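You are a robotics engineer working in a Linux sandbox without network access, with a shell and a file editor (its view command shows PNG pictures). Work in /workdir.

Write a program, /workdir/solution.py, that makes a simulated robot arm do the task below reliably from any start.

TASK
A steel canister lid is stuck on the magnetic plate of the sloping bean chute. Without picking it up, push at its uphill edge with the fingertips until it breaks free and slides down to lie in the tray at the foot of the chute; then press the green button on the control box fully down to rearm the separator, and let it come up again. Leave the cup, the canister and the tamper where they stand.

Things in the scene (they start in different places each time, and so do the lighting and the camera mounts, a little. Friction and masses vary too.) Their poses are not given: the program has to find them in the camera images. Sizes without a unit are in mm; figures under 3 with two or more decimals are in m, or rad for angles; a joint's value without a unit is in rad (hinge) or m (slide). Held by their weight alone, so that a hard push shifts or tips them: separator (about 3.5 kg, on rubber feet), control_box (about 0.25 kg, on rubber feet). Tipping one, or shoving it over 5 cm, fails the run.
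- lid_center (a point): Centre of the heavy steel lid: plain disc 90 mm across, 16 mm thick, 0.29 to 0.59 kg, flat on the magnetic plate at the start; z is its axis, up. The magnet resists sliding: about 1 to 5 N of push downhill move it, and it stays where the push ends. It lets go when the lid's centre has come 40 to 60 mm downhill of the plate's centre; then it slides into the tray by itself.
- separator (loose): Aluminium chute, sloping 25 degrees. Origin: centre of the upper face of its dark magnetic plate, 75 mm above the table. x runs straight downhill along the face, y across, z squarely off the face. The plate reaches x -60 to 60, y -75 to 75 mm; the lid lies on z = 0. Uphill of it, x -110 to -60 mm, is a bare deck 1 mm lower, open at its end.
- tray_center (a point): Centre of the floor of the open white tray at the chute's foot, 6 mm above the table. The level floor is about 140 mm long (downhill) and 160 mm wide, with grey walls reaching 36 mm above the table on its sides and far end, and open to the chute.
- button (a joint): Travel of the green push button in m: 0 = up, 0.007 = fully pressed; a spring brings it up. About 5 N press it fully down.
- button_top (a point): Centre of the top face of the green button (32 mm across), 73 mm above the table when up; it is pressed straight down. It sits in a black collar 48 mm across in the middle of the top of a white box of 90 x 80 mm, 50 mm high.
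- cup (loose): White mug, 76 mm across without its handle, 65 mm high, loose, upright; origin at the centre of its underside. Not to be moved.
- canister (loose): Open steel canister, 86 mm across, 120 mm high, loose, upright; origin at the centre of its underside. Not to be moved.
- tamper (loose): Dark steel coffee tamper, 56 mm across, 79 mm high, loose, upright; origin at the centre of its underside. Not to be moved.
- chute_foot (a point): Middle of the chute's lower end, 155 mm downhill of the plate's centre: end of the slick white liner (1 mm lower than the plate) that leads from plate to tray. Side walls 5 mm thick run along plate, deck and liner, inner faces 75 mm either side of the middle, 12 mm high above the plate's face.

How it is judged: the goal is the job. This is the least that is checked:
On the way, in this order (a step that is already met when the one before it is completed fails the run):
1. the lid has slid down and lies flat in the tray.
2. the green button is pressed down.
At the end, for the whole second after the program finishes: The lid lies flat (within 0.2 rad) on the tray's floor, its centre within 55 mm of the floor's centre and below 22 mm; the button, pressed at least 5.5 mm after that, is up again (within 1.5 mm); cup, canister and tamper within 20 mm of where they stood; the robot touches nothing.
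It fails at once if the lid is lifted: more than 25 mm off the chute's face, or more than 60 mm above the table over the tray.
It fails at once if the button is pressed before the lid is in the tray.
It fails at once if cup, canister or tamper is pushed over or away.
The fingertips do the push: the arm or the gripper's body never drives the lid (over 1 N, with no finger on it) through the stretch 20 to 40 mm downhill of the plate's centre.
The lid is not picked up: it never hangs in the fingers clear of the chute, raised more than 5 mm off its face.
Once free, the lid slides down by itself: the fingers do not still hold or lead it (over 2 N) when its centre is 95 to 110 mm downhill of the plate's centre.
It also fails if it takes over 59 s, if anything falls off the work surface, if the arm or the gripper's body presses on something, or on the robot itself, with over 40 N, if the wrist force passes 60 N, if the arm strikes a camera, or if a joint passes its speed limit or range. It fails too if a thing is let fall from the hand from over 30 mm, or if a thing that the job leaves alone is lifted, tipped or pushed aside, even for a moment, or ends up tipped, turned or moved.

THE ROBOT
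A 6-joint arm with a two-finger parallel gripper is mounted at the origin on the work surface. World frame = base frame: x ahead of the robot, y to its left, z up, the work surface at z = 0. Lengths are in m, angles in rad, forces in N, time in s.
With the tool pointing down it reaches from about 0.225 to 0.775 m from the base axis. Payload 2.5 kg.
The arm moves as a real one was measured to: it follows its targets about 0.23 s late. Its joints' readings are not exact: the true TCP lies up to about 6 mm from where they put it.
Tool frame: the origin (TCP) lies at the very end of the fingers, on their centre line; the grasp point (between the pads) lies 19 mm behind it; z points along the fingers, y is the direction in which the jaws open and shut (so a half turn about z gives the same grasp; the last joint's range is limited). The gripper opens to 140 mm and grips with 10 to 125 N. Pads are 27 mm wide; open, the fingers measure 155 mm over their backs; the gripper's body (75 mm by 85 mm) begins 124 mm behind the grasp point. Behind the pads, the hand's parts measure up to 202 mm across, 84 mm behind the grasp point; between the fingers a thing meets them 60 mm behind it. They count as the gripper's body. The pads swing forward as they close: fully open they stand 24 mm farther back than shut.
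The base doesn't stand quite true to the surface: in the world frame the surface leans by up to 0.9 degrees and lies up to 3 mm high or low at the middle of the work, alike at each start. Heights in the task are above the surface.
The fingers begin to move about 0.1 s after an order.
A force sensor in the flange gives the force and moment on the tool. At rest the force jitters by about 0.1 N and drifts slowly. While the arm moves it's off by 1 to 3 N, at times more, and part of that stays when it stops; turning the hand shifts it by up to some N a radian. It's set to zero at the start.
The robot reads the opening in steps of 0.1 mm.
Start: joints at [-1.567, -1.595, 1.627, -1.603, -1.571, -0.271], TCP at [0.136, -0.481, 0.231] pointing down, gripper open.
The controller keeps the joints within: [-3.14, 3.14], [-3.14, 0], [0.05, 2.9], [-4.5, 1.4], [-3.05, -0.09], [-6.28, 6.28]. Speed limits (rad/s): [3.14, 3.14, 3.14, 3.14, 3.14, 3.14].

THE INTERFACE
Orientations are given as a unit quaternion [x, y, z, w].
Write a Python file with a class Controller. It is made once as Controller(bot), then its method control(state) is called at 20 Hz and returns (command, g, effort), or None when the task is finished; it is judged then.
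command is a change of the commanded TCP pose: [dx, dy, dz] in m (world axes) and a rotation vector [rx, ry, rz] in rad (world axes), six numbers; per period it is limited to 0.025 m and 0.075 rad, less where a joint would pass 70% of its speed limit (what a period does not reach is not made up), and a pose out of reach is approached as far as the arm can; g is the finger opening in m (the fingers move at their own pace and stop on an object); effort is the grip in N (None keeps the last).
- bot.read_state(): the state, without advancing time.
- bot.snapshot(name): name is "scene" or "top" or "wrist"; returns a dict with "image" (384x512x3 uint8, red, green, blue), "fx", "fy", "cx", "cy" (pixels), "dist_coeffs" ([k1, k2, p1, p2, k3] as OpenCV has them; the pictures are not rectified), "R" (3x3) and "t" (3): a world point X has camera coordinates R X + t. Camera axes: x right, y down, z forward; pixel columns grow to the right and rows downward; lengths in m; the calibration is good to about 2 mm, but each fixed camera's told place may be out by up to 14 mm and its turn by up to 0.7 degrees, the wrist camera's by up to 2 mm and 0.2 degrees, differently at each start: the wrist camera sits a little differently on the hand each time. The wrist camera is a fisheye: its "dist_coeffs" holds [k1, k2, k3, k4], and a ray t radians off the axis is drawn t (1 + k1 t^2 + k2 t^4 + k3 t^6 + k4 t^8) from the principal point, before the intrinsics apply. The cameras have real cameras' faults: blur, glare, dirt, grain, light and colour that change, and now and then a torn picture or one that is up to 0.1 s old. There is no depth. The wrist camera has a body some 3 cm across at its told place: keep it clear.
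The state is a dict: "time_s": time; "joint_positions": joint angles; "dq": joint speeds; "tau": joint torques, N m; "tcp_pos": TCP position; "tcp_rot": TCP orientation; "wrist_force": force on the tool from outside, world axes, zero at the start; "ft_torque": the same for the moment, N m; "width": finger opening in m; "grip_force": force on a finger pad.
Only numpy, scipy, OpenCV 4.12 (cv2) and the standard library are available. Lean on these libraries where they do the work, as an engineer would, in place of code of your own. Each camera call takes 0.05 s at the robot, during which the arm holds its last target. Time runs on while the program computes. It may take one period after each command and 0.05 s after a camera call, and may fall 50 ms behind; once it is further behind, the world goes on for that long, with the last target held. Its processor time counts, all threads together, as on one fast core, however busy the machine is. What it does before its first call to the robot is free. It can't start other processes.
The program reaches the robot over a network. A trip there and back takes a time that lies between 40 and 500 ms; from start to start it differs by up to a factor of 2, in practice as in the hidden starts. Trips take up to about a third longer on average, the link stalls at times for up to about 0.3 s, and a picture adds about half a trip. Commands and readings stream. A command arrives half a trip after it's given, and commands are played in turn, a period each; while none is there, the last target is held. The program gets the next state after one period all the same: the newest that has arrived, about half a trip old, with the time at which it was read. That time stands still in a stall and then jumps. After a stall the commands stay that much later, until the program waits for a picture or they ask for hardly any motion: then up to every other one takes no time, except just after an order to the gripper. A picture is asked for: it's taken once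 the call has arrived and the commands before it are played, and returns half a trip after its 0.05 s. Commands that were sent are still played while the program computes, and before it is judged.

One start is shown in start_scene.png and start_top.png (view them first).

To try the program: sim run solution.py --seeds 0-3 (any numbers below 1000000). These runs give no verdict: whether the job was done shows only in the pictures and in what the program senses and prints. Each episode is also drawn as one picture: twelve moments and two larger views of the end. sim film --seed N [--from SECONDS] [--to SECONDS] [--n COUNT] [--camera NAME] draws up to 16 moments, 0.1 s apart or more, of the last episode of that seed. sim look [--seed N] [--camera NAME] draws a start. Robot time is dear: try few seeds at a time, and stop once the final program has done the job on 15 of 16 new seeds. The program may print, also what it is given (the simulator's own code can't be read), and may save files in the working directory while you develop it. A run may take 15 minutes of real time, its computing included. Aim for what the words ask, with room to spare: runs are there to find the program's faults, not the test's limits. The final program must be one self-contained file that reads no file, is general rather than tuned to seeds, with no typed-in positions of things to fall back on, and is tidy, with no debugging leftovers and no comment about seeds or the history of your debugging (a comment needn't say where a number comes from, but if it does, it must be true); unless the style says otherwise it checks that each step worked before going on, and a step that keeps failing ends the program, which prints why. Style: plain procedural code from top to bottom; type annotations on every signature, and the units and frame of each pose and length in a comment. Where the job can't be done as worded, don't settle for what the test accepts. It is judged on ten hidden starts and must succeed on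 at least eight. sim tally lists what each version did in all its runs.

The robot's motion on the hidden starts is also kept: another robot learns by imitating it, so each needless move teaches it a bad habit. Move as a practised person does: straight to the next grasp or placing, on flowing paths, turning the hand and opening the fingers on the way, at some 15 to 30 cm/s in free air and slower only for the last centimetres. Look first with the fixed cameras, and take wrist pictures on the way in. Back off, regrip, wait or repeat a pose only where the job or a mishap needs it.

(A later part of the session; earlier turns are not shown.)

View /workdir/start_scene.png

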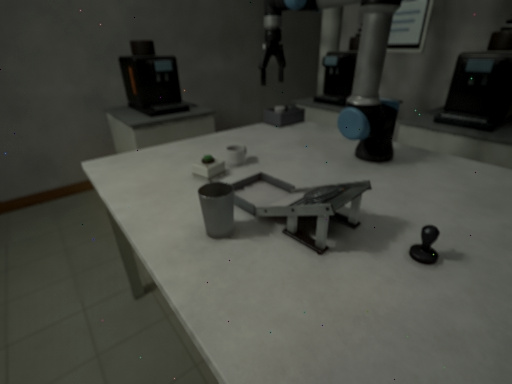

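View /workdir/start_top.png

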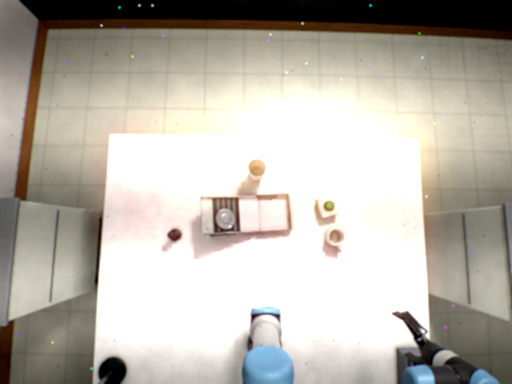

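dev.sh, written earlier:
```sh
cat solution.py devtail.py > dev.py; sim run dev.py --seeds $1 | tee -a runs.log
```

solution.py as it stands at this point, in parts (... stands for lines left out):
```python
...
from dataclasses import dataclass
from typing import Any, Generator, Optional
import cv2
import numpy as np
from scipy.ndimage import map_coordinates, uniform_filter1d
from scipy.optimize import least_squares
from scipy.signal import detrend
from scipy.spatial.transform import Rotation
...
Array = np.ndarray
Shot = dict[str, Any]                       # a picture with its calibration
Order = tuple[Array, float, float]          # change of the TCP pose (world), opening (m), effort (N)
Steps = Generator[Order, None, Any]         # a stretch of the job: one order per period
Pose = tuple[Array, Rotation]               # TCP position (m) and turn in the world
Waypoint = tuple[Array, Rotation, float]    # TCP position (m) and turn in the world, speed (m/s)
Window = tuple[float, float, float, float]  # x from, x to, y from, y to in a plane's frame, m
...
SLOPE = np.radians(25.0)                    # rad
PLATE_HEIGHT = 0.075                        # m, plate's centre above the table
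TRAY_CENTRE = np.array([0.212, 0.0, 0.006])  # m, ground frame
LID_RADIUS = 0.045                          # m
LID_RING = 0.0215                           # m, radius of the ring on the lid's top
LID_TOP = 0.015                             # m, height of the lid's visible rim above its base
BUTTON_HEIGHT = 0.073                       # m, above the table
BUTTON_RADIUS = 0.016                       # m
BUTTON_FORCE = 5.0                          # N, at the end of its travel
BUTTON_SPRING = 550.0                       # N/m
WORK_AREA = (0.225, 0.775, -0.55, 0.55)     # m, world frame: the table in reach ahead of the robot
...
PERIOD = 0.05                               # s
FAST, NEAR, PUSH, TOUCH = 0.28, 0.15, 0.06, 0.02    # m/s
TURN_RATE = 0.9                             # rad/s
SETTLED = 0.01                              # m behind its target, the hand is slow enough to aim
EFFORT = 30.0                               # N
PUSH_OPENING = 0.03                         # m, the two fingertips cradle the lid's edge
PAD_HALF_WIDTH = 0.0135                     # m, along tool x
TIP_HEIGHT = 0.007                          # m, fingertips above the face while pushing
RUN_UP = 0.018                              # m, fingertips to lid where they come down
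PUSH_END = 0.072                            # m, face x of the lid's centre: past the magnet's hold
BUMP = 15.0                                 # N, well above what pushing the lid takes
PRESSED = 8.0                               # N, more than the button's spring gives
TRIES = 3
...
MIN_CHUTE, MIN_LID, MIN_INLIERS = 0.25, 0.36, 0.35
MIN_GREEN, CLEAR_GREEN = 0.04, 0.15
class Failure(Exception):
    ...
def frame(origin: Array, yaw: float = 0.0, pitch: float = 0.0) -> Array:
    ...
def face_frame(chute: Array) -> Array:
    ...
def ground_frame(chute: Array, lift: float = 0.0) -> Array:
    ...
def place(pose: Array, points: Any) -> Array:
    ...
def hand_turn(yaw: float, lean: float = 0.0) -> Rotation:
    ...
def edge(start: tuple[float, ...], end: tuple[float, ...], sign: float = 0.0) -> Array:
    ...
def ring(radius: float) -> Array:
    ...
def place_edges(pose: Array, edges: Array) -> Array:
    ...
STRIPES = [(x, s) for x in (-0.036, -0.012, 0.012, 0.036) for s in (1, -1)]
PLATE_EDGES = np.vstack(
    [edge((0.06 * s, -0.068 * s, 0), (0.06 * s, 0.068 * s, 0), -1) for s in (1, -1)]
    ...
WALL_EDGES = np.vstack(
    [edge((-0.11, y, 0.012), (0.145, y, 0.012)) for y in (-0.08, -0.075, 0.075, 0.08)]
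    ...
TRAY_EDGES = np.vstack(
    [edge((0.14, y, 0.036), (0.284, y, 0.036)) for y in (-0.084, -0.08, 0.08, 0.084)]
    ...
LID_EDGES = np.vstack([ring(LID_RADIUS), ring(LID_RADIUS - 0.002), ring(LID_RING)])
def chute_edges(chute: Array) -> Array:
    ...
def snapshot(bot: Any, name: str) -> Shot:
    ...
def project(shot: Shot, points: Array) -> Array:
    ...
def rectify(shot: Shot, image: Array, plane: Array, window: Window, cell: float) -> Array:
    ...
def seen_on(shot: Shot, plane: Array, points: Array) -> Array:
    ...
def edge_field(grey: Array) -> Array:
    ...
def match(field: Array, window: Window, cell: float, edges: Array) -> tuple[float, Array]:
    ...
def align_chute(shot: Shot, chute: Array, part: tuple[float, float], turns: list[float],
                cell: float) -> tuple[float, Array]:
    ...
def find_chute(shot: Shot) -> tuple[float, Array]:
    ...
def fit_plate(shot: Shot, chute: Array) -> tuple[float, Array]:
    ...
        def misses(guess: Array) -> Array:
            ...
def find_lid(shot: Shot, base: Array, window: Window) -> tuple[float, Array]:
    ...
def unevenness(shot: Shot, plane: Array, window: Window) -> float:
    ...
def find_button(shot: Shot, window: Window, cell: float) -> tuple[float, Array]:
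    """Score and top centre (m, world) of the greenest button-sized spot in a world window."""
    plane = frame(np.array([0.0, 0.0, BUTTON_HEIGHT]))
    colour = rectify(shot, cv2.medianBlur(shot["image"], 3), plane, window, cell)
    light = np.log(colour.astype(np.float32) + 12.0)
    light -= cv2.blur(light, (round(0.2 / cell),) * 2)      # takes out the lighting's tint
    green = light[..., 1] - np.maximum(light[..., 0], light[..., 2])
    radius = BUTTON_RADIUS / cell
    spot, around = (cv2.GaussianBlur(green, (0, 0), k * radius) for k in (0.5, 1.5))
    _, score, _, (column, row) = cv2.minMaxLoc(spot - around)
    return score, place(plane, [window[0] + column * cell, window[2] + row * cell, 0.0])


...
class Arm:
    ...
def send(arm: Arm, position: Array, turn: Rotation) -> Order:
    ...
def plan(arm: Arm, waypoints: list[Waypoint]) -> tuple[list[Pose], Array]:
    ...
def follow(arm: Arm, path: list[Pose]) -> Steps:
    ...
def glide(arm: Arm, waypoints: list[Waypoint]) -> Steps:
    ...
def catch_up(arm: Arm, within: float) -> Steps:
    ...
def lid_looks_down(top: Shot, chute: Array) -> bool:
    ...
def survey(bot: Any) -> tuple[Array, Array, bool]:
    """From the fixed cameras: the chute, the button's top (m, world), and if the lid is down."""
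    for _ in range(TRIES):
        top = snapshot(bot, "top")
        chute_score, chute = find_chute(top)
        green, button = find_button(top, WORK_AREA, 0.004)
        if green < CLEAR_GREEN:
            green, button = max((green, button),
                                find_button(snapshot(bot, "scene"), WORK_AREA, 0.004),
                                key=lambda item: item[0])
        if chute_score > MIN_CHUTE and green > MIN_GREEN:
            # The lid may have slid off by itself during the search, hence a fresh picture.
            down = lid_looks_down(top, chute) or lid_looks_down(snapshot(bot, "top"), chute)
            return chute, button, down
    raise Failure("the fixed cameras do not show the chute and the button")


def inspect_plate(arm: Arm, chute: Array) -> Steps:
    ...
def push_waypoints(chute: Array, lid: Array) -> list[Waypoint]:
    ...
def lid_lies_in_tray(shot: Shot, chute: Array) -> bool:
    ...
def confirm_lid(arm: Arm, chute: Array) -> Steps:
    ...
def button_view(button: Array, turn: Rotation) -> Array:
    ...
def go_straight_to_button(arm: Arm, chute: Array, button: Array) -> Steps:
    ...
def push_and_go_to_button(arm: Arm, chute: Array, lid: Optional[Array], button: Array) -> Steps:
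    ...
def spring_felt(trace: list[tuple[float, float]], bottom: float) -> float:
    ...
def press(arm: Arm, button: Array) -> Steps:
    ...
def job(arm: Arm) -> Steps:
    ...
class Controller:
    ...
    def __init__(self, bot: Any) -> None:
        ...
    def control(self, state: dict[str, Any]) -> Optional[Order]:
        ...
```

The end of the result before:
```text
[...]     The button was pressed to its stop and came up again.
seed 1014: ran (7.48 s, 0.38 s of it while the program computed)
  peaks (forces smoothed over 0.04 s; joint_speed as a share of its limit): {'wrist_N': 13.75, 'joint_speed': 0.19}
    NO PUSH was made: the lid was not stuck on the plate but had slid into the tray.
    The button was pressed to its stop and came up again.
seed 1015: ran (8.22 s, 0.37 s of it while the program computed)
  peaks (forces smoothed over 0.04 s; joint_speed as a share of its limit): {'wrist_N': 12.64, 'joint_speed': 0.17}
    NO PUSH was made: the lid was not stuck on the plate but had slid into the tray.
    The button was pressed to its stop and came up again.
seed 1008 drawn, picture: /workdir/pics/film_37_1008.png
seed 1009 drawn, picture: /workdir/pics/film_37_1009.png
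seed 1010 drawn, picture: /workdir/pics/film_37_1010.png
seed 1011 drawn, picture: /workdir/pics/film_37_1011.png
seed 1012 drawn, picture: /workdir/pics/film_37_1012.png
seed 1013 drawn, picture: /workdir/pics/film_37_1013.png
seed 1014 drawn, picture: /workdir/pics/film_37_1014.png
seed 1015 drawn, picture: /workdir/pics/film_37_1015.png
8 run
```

```bash
cd /workdir; bash dev.sh 1001; python3 -c "
import pickle,glob,numpy as np,cv2
L=pickle.load(open(sorted(glob.glob('d/r_*'))[-1],'rb')); w=[s['image'][...,::-1] for n,_,s in L['shots']]; print([n for n,_,_ in L['shots']])
w=(w+[w[0]*0]*6)[:6]; cv2.imwrite('m.png',np.vstack([np.hstack(w[:3]),np.hstack(w[3:])]))"
```

View /workdir/m.png

```text
seed 1001: ran (13.31 s, 0.36 s of it while the program computed)
  peaks (forces smoothed over 0.04 s; joint_speed as a share of its limit): {'wrist_N': 1.45, 'joint_speed': 0.29}
  printed:
       find_chute [0.6799, [0.5511, 0.0893, 0.075, -1.3614]]
       find_button [0.0914, [0.533, 0.394, 0.073]]
       find_button [0.077, [0.557, 0.398, 0.073]]
       align_chute [0.5417, [0.5761, 0.0967, 0.075, -1.3614]]
       find_lid [0.2131, [-0.042, 0.024]]
       align_chute [0.5366, [0.5742, 0.0963, 0.075, -1.3614]]
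       find_lid [0.2159, [-0.041, 0.034]]
       align_chute [0.5206, [0.5742, 0.0963, 0.075, -1.3614]]
       find_lid [0.2248, [-0.041, 0.033]]
       align_chute [0.9076, [0.5592, 0.0992, 0.075, -1.3614]]
       fit_plate [0.9831, [0.5579, 0.0978, 0.0775, -1.3471]]
       find_lid [0.2412, [-0.015, 0.036]]
       align_chute [0.3294, [0.5633, 0.1011, 0.0775, -1.3471]]
       find_lid [0.4792, [0.024, -0.02]]
    NO PUSH was made: the lid was not stuck on the plate but had slid into the tray.
       find_button [0.0079, [0.517, 0.432, 0.073]]
       find_button [0.0079, [0.478, 0.4245, 0.073]]
       find_button [0.0078, [0.5425, 0.3975, 0.073]]
    Stopped: the wrist camera does not show the green button.
       /workdir/d/r_1799221238.382.pkl
seed 1001 drawn, picture: /workdir/pics/film_38_1001.png
1 run
['top', 'scene', 'wrist', 'wrist', 'wrist', 'wrist', 'wrist', 'wrist', 'wrist', 'wrist', 'wrist']
```

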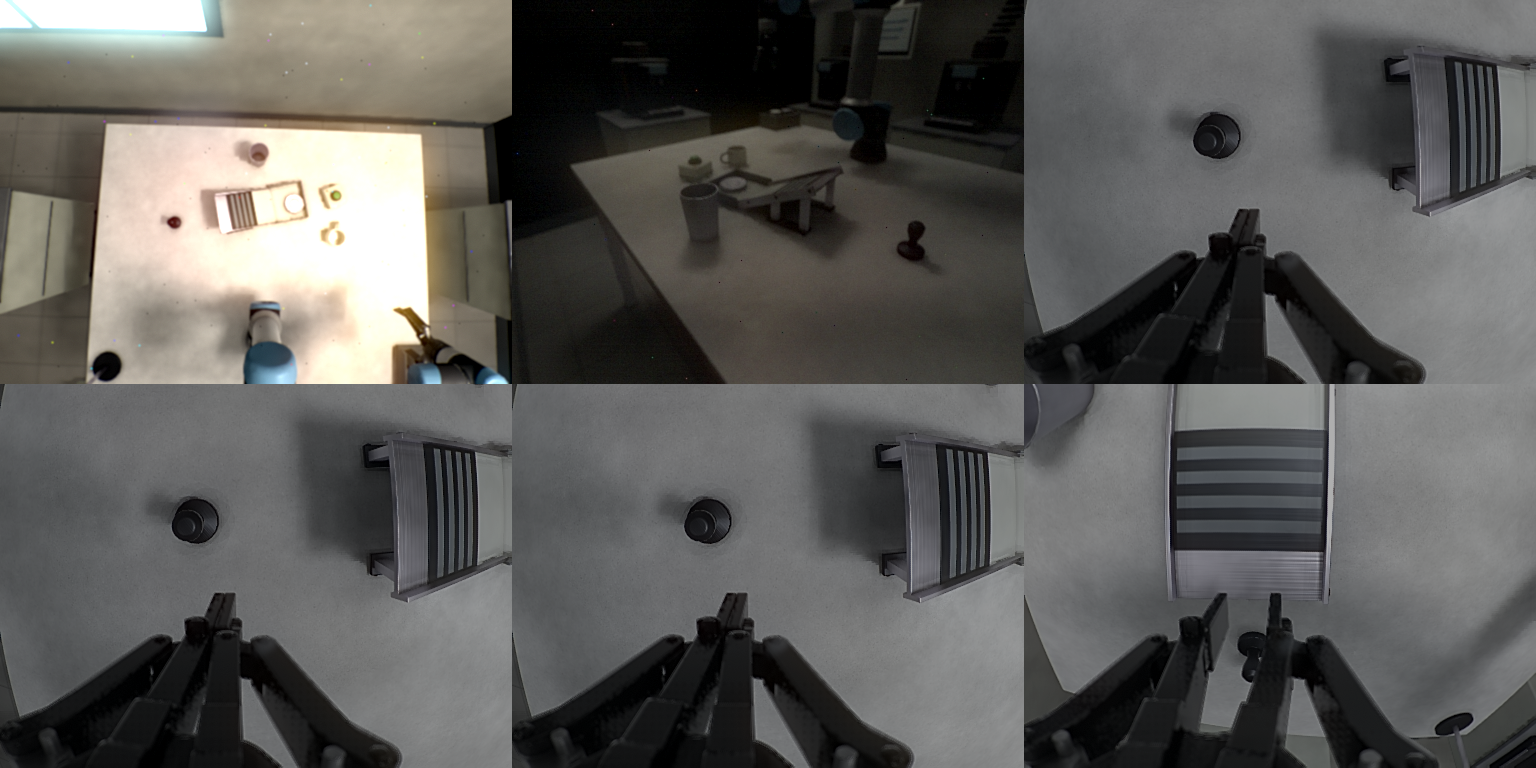

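```bash
cd /workdir; for s in $(seq 100 159); do f=$(sim look --seed $s --camera top | awk '{print $2}'); mv $f looks/top_$s.png; done
cat > t_btn.py <<'E'
import solution as S, cv2,numpy as np,pickle,glob
o=pickle.load(open(sorted(glob.glob('d/cap*'))[0],'rb'))
class B:
    def __init__(s,d): s.d=d
    def snapshot(s,n): return s.d
D={'top':[],'scene':[],'wrist':[]}
for f in sorted(glob.glob('looks/*')):
    D['top'].append((f[10:-4],S.snapshot(B(dict(o['top'],image=cv2.imread(f)[...,::-1].copy())),'top'),S.WORK_AREA,.004))
for f in sorted(glob.glob('d/r_*')):
    L=pickle.load(open(f,'rb')); n,i,r=[c for c in L['calls'] if c[0]=='find_button'][-1]; b=r[1]
    D['top'].append((f[-8:-4],S.snapshot(B(L['shots'][0][2]),'top'),S.WORK_AREA,.004))
    if r[0]>.04: D['wrist'].append((f[-8:-4],S.snapshot(B(L['shots'][i][2]),'wrist'),(b[0]-.1,b[0]+.1,b[1]-.1,b[1]+.1),.0015))
    D['scene']+=[(f[-8:-4],S.snapshot(B(s),'scene'),S.WORK_AREA,.004) for n,_,s in L['shots'] if n=='scene']
for f in glob.glob('d/cap*')+glob.glob('d/w_*'): D['scene'].append((f[-8:-4],S.snapshot(B(pickle.load(open(f,'rb'))['scene']),'scene'),S.WORK_AREA,.004))
def m(sh,w,cell,k,clip):
    c=S.rectify(sh,cv2.medianBlur(sh['image'],3),S.frame(np.array([0,0,.073])),w,cell); l=np.log(c.astype('f4')+12); l-=cv2.blur(l,(round(.2/cell),)*2)
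    r,g,b=cv2.split(l); G=np.minimum(g-b,g-r+k*(g-b))
    if clip: G=np.maximum(G,0)
    R=.016/cell; return cv2.GaussianBlur(G,(0,0),.5*R)-cv2.GaussianBlur(G,(0,0),1.5*R)
for k,clip in [(0,0),(0,1),(.1,1),(.2,1),(.3,1),(.4,1)]:
  print(k,clip)
  for cam in D:
    out=[]
    for n,sh,w,cell in D[cam]:
        s=m(sh,w,cell,k,clip); y,x=np.mgrid[:s.shape[0],:s.shape[1]]; X=w[0]+x*cell; Y=w[2]+y*cell
        t=np.where((Y<-.23)&(Y>-.38)&(X>.4)&(X<.72),s,-1) if cam!='wrist' else s
        i=np.unravel_index(t.argmax(),t.shape); fl=np.where(np.hypot(X-X[i],Y-Y[i])>.07,s,-1).max()
        out.append((round(float(t.max()/max(fl,1e-3)),1),n,round(float(t.max()),3),round(float(fl),3)))
    print('  ',cam,len(out),sorted(out)[:5],'maxfalse',max(o[3] for o in out))
E
python3 t_btn.py
```

```text
0 0
   top 155 [(0.6, '133', 0.029, 0.046), (0.7, '46', 0.058, 0.081), (0.8, '.890', 0.071, 0.084), (0.9, '.382', 0.085, 0.091), (2.2, '76', 0.138, 0.062)] maxfalse 0.144
   scene 6 [(0.9, '.382', 0.069, 0.077), (3.0, '.329', 0.262, 0.088), (3.2, '.372', 0.137, 0.043), (5.9, '.890', 0.241, 0.041), (6.4, '.450', 0.231, 0.036)] maxfalse 0.088
   wrist 14 [(8.9, '.038', 0.093, 0.01), (19.3, '.380', 0.254, 0.013), (22.7, '.924', 0.265, 0.012), (25.4, '.156', 0.25, 0.01), (37.9, '.507', 0.259, 0.007)] maxfalse 0.013
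0 1
   top 155 [(0.6, '133', 0.017, 0.027), (0.8, '46', 0.05, 0.059), (1.1, '.890', 0.071, 0.067), (2.4, '134', 0.306, 0.126), (2.4, '76', 0.125, 0.053)] maxfalse 0.126
   scene 6 [(2.3, '.382', 0.058, 0.026), (6.5, '.450', 0.217, 0.034), (10.3, '.890', 0.23, 0.022), (16.0, '.439', 0.195, 0.012), (19.0, '.329', 0.25, 0.013)] maxfalse 0.034
   wrist 14 [(29.6, '.380', 0.238, 0.008), (34.7, '.955', 0.261, 0.008), (42.0, '.156', 0.233, 0.006), (44.5, '.924', 0.25, 0.006), (71.9, '.038', 0.072, 0.001)] maxfalse 0.008
0.1 1
   top 155 [(0.8, '133', 0.021, 0.027), (0.8, '46', 0.049, 0.063), (1.0, '.890', 0.07, 0.07), (2.3, '76', 0.125, 0.054), (2.4, '134', 0.306, 0.129)] maxfalse 0.129
   scene 6 [(2.4, '.382', 0.066, 0.028), (5.6, '.450', 0.218, 0.039), (9.2, '.890', 0.229, 0.025), (14.5, '.439', 0.195, 0.013), (19.1, '.329', 0.249, 0.013)] maxfalse 0.039
   wrist 14 [(28.4, '.380', 0.238, 0.008), (30.2, '.955', 0.261, 0.009), (38.8, '.924', 0.25, 0.006), (41.6, '.156', 0.233, 0.006), (55.1, '.038', 0.072, 0.001)] maxfalse 0.009
0.2 1
   top 155 [(0.7, '46', 0.048, 0.066), (0.9, '.890', 0.069, 0.073), (1.0, '133', 0.026, 0.027), (2.3, '134', 0.306, 0.131), (2.3, '76', 0.125, 0.054)] maxfalse 0.135
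   scene 6 [(2.4, '.382', 0.073, 0.03), (4.9, '.450', 0.217, 0.045), (8.4, '.890', 0.229, 0.027), (13.4, '.439', 0.195, 0.015), (19.1, '.329', 0.248, 0.013)] maxfalse 0.045
   wrist 14 [(26.7, '.955', 0.261, 0.01), (27.1, '.380', 0.238, 0.009), (30.7, '.924', 0.25, 0.008), (41.0, '.156', 0.233, 0.006), (45.8, '.038', 0.072, 0.002)] maxfalse 0.01
0.3 1
   top 155 [(0.7, '46', 0.048, 0.067), (0.9, '.890', 0.068, 0.074), (1.0, '133', 0.031, 0.031), (2.3, '134', 0.306, 0.133), (2.3, '76', 0.125, 0.055)] maxfalse 0.137
   scene 6 [(2.6, '.382', 0.081, 0.032), (4.3, '.450', 0.217, 0.05), (8.1, '.890', 0.228, 0.028), (12.9, '.439', 0.195, 0.015), (19.2, '.329', 0.247, 0.013)] maxfalse 0.05
   wrist 14 [(21.9, '.924', 0.25, 0.011), (24.1, '.955', 0.261, 0.011), (26.0, '.380', 0.238, 0.009), (39.8, '.038', 0.072, 0.002), (40.4, '.156', 0.233, 0.006)] maxfalse 0.011
0.4 1
   top 155 [(0.7, '46', 0.047, 0.067), (1.0, '.890', 0.073, 0.075), (1.0, '133', 0.036, 0.036), (2.3, '134', 0.306, 0.135), (2.3, '76', 0.125, 0.055)] maxfalse 0.137
   scene 6 [(2.7, '.382', 0.088, 0.033), (3.9, '.450', 0.217, 0.055), (8.2, '.890', 0.228, 0.028), (12.5, '.439', 0.195, 0.016), (18.1, '.372', 0.126, 0.007)] maxfalse 0.055
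   wrist 14 [(16.3, '.924', 0.25, 0.015), (22.5, '.955', 0.26, 0.012), (22.9, '.038', 0.072, 0.003), (25.2, '.380', 0.238, 0.009), (37.8, '.018', 0.232, 0.006)] maxfalse 0.015
```

```bash
cd /workdir; python3 - <<'E'
s=open('solution.py').read()
def rep(a,b):
    global s
    assert s.count(a)==1,a
    s=s.replace(a,b)
rep('''    green = light[..., 1] - np.maximum(light[..., 0], light[..., 2])
''','''    over_red, over_blue = light[..., 1] - light[..., 0], light[..., 1] - light[..., 2]
    green = np.minimum(over_red + 0.2 * over_blue, over_blue).clip(min=0.0)     # olive counts too
''')
rep('''            green, button = max((green, button),
                                find_button(snapshot(bot, "scene"), WORK_AREA, 0.004),
                                key=lambda item: item[0])
''','''            side_green, side_button = find_button(snapshot(bot, "scene"), WORK_AREA, 0.004)
            if side_green > 0.5 * green:    # the scene camera shows colours about half as strong
                green, button = side_green, side_button
''')
open('solution.py','w').write(s)
E
F='grep -v -e printed -e drawn'; sim run solution.py --seeds 1001 | $F; sim run solution.py --seeds 133 | $F; sim run solution.py --seeds 2000-2007 | tee final2.log | $F;  sim run solution.py --seeds 2008-2015 | tee -a final2.log | $F
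```

```text
seed 1001: ran (8.02 s, 0.37 s of it while the program computed)
  peaks (forces smoothed over 0.04 s; joint_speed as a share of its limit): {'wrist_N': 13.08, 'joint_speed': 0.18}
    NO PUSH was made: the lid was not stuck on the plate but had slid into the tray.
    The button was pressed to its stop and came up again.
1 run
seed 133: ran (8.05 s, 0.34 s of it while the program computed)
  peaks (forces smoothed over 0.04 s; joint_speed as a share of its limit): {'wrist_N': 18.2, 'joint_speed': 0.21}
    NO PUSH was made: the lid was not stuck on the plate but had slid into the tray.
    The button was pressed to its stop and came up again.
1 run
seed 2000: ran (7.47 s, 0.38 s of it while the program computed)
  peaks (forces smoothed over 0.04 s; joint_speed as a share of its limit): {'wrist_N': 18.39, 'joint_speed': 0.2}
    NO PUSH was made: the lid was not stuck on the plate but had slid into the tray.
    The button was pressed to its stop and came up again.
seed 2001: ran (11.27 s, 0.37 s of it while the program computed)
  peaks (forces smoothed over 0.04 s; joint_speed as a share of its limit): {'wrist_N': 20.35, 'joint_speed': 0.22}
    NO PUSH was made: the lid was not stuck on the plate but had slid into the tray.
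    The button was pressed to its stop and came up again.
seed 2002: ran (14.42 s, 0.38 s of it while the program computed)
  peaks (forces smoothed over 0.04 s; joint_speed as a share of its limit): {'wrist_N': 15.01, 'joint_speed': 0.25}
    The lid was pushed and lies in the tray.
    The button was pressed to its stop and came up again.
seed 2003: ran (7.68 s, 0.37 s of it while the program computed)
  peaks (forces smoothed over 0.04 s; joint_speed as a share of its limit): {'wrist_N': 19.24, 'joint_speed': 0.21}
    NO PUSH was made: the lid was not stuck on the plate but had slid into the tray.
    The button was pressed to its stop and came up again.
seed 2004: ran (14.42 s, 0.33 s of it while the program computed)
  peaks (forces smoothed over 0.04 s; joint_speed as a share of its limit): {'wrist_N': 13.51, 'joint_speed': 0.22}
    The lid was pushed and lies in the tray.
    The button was pressed to its stop and came up again.
seed 2005: ran (14.22 s, 0.35 s of it while the program computed)
  peaks (forces smoothed over 0.04 s; joint_speed as a share of its limit): {'wrist_N': 19.35, 'joint_speed': 0.22}
    The lid was pushed and lies in the tray.
    The button was pressed to its stop and came up again.
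seed 2006: ran (8.23 s, 0.34 s of it while the program computed)
  peaks (forces smoothed over 0.04 s; joint_speed as a share of its limit): {'wrist_N': 14.3, 'joint_speed': 0.18}
    NO PUSH was made: the lid was not stuck on the plate but had slid into the tray.
    The button was pressed to its stop and came up again.
seed 2007: ran (8.1 s, 0.35 s of it while the program computed)
  peaks (forces smoothed over 0.04 s; joint_speed as a share of its limit): {'wrist_N': 13.93, 'joint_speed': 0.18}
    NO PUSH was made: the lid was not stuck on the plate but had slid into the tray.
    The button was pressed to its stop and came up again.
8 run
seed 2008: ran (8.04 s, 0.33 s of it while the program computed)
  peaks (forces smoothed over 0.04 s; joint_speed as a share of its limit): {'wrist_N': 14.76, 'joint_speed': 0.15}
    NO PUSH was made: the lid was not stuck on the plate but had slid into the tray.
    The button was pressed to its stop and came up again.
seed 2009: ran (14.13 s, 0.36 s of it while the program computed)
  peaks (forces smoothed over 0.04 s; joint_speed as a share of its limit): {'wrist_N': 17.89, 'joint_speed': 0.24}
    The lid was pushed and lies in the tray.
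    The button was pressed to its stop and came up again.
seed 2010: ran (7.49 s, 0.38 s of it while the program computed)
  peaks (forces smoothed over 0.04 s; joint_speed as a share of its limit): {'wrist_N': 17.26, 'joint_speed': 0.19}
    NO PUSH was made: the lid was not stuck on the plate but had slid into the tray.
    The button was pressed to its stop and came up again.
seed 2011: ran (7.6 s, 0.37 s of it while the program computed)
  peaks (forces smoothed over 0.04 s; joint_speed as a share of its limit): {'wrist_N': 18.35, 'joint_speed': 0.21}
    NO PUSH was made: the lid was not stuck on the plate but had slid into the tray.
    The button was pressed to its stop and came up again.
seed 2012: ran (7.39 s, 0.36 s of it while the program computed)
  peaks (forces smoothed over 0.04 s; joint_speed as a share of its limit): {'wrist_N': 18.61, 'joint_speed': 0.2}
    NO PUSH was made: the lid was not stuck on the plate but had slid into the tray.
    The button was pressed to its stop and came up again.
seed 2013: ran (14.37 s, 0.34 s of it while the program computed)
  peaks (forces smoothed over 0.04 s; joint_speed as a share of its limit): {'wrist_N': 17.81, 'joint_speed': 0.21}
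    The lid was pushed and lies in the tray.
    The button was pressed to its stop and came up again.
seed 2014: ran (7.72 s, 0.35 s of it while the program computed)
  peaks (forces smoothed over 0.04 s; joint_speed as a share of its limit): {'wrist_N': 14.06, 'joint_speed': 0.18}
    NO PUSH was made: the lid was not stuck on the plate but had slid into the tray.
    The button was pressed to its stop and came up again.
seed 2015: ran (7.59 s, 0.38 s of it while the program computed)
  peaks (forces smoothed over 0.04 s; joint_speed as a share of its limit): {'wrist_N': 14.03, 'joint_speed': 0.19}
    NO PUSH was made: the lid was not stuck on the plate but had slid into the tray.
    The button was pressed to its stop and came up again.
8 run
```

```bash
cd /workdir; for s in $(seq 2000 2015); do f=$(sim film --seed $s --from 0 --to 60 --n 2 --camera scene | awk '{print $2}'); cp $f e_$s.png; done; python3 -c "
import cv2,numpy as np,glob
ims=[]
for s in range(2000,2016):
    e=cv2.imread(f'e_{s}.png'); w=e.shape[1]//2
    a,b=e[:,:w][130:330,130:540],e[:,w:][130:330,130:540]
    t=np.hstack([a,b]).copy(); cv2.putText(t,str(s),(2,16),0,.6,(0,0,255),2); ims.append(t)
print(e.shape)
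cv2.imwrite('m.png',np.vstack([np.hstack(ims[i:i+2]) for i in range(0,16,2)]))"; cp pics/film_*_2005.png m2.png; sim tally
```

View /workdir/m.png

View /workdir/m2.png

```text
(450, 1200, 3)
version 1, cap.py: 2 runs, on seeds 1-2; peak wrist force 0 N, highest fall 0 mm, largest shift of a thing to be left alone 0 mm
version 2, cap2.py: 2 runs, on seeds 0,3; peak wrist force 1 N, highest fall 0 mm, largest shift of a thing to be left alone 0 mm
version 3, dev.py: 1 runs, on seeds 0; peak wrist force 29 N, highest fall 4 mm, largest shift of a thing to be left alone 0 mm
version 4, dev.py: 4 runs, on seeds 3,12,29,66; peak wrist force 17 N, highest fall 4 mm, largest shift of a thing to be left alone 0 mm
version 5, touch.py: 3 runs, on seeds 1-3; peak wrist force 21 N, highest fall 0 mm, largest shift of a thing to be left alone 0 mm
version 6, dev.py: 8 runs, on seeds 9,16,21,24,30,35,46,56; peak wrist force 21 N, highest fall 4 mm, largest shift of a thing to be left alone 0 mm
version 7, rec.py: 1 runs, on seeds 24; peak wrist force 13 N, highest fall 4 mm, largest shift of a thing to be left alone 0 mm
version 8, solution.py: 16 runs, on seeds 1000-1015; peak wrist force 20 N, highest fall 5 mm, largest shift of a thing to be left alone 0 mm
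version 9, dev.py: 1 runs, on seeds 1001; peak wrist force 1 N, highest fall 0 mm, largest shift of a thing to be left alone 0 mm
version 10, solution.py as it stands: 18 runs, on seeds 133,1001,2000-2015; peak wrist force 20 N, highest fall 4 mm, largest shift of a thing to be left alone 0 mm
```

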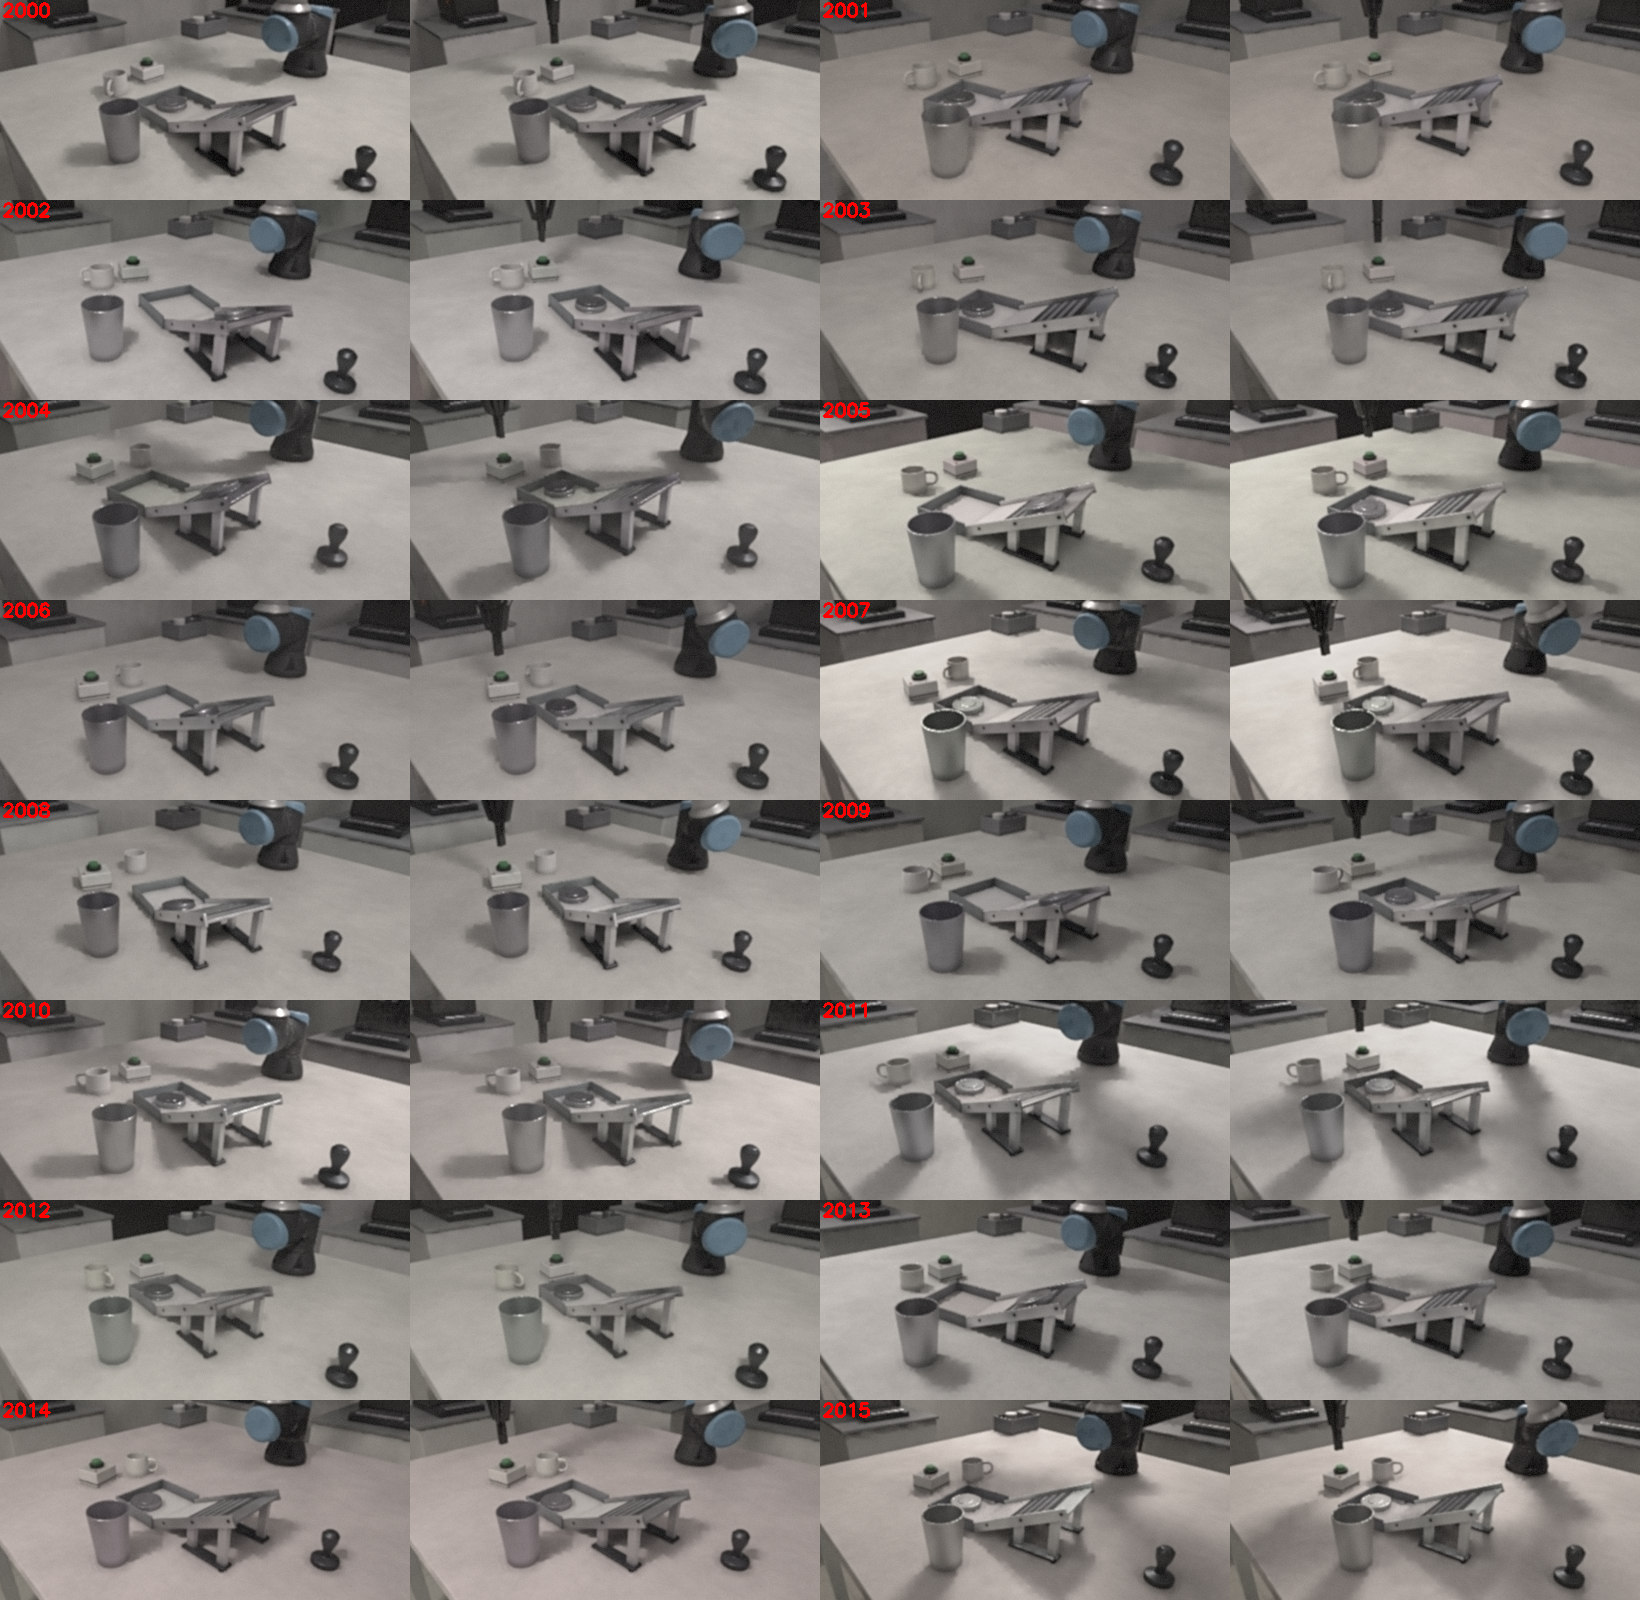

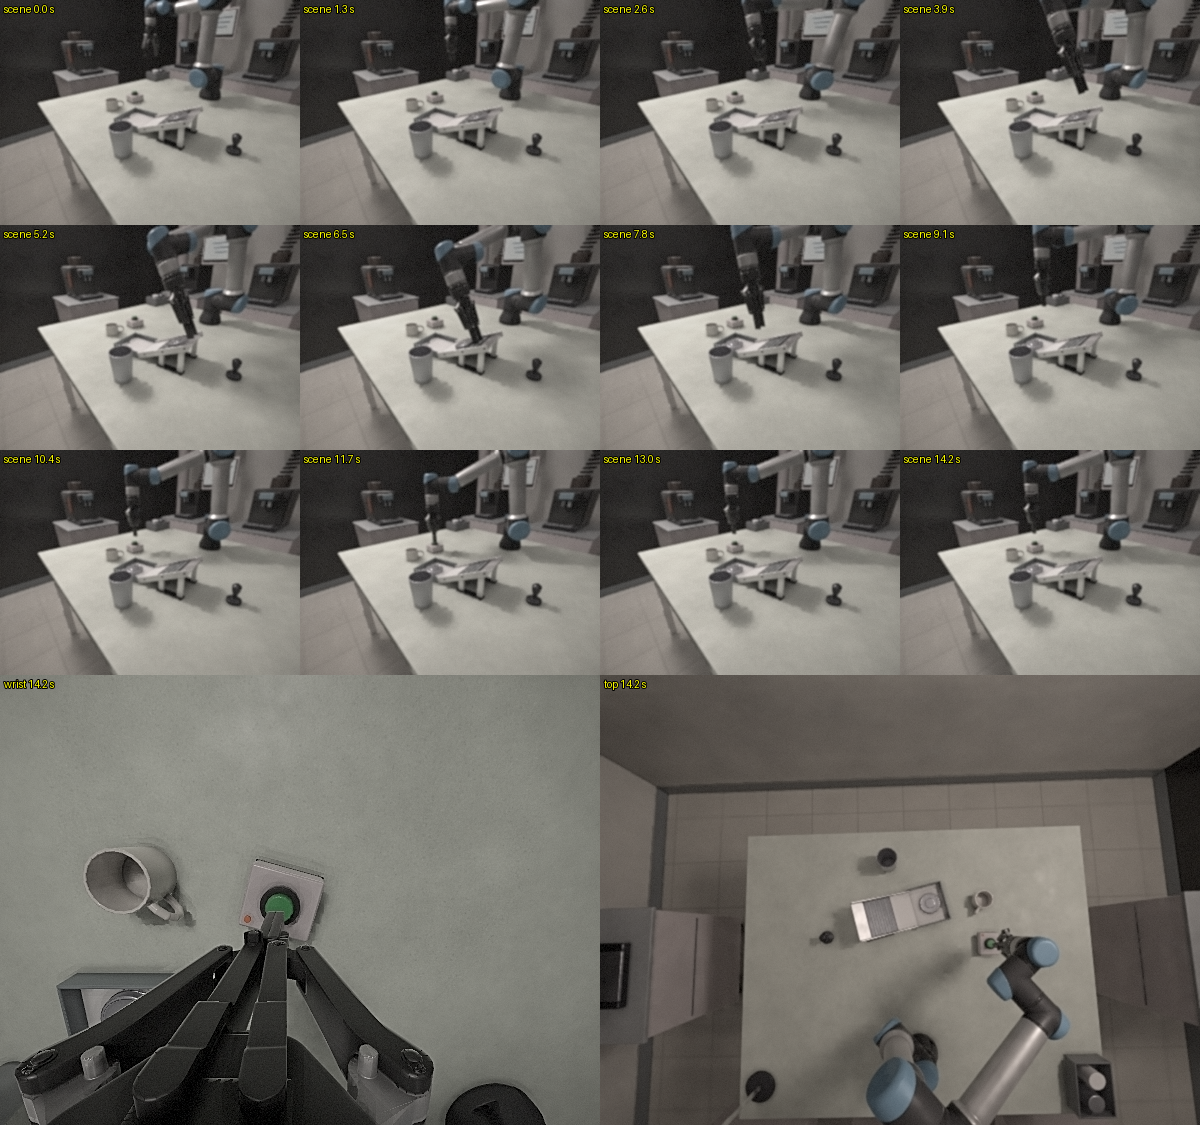

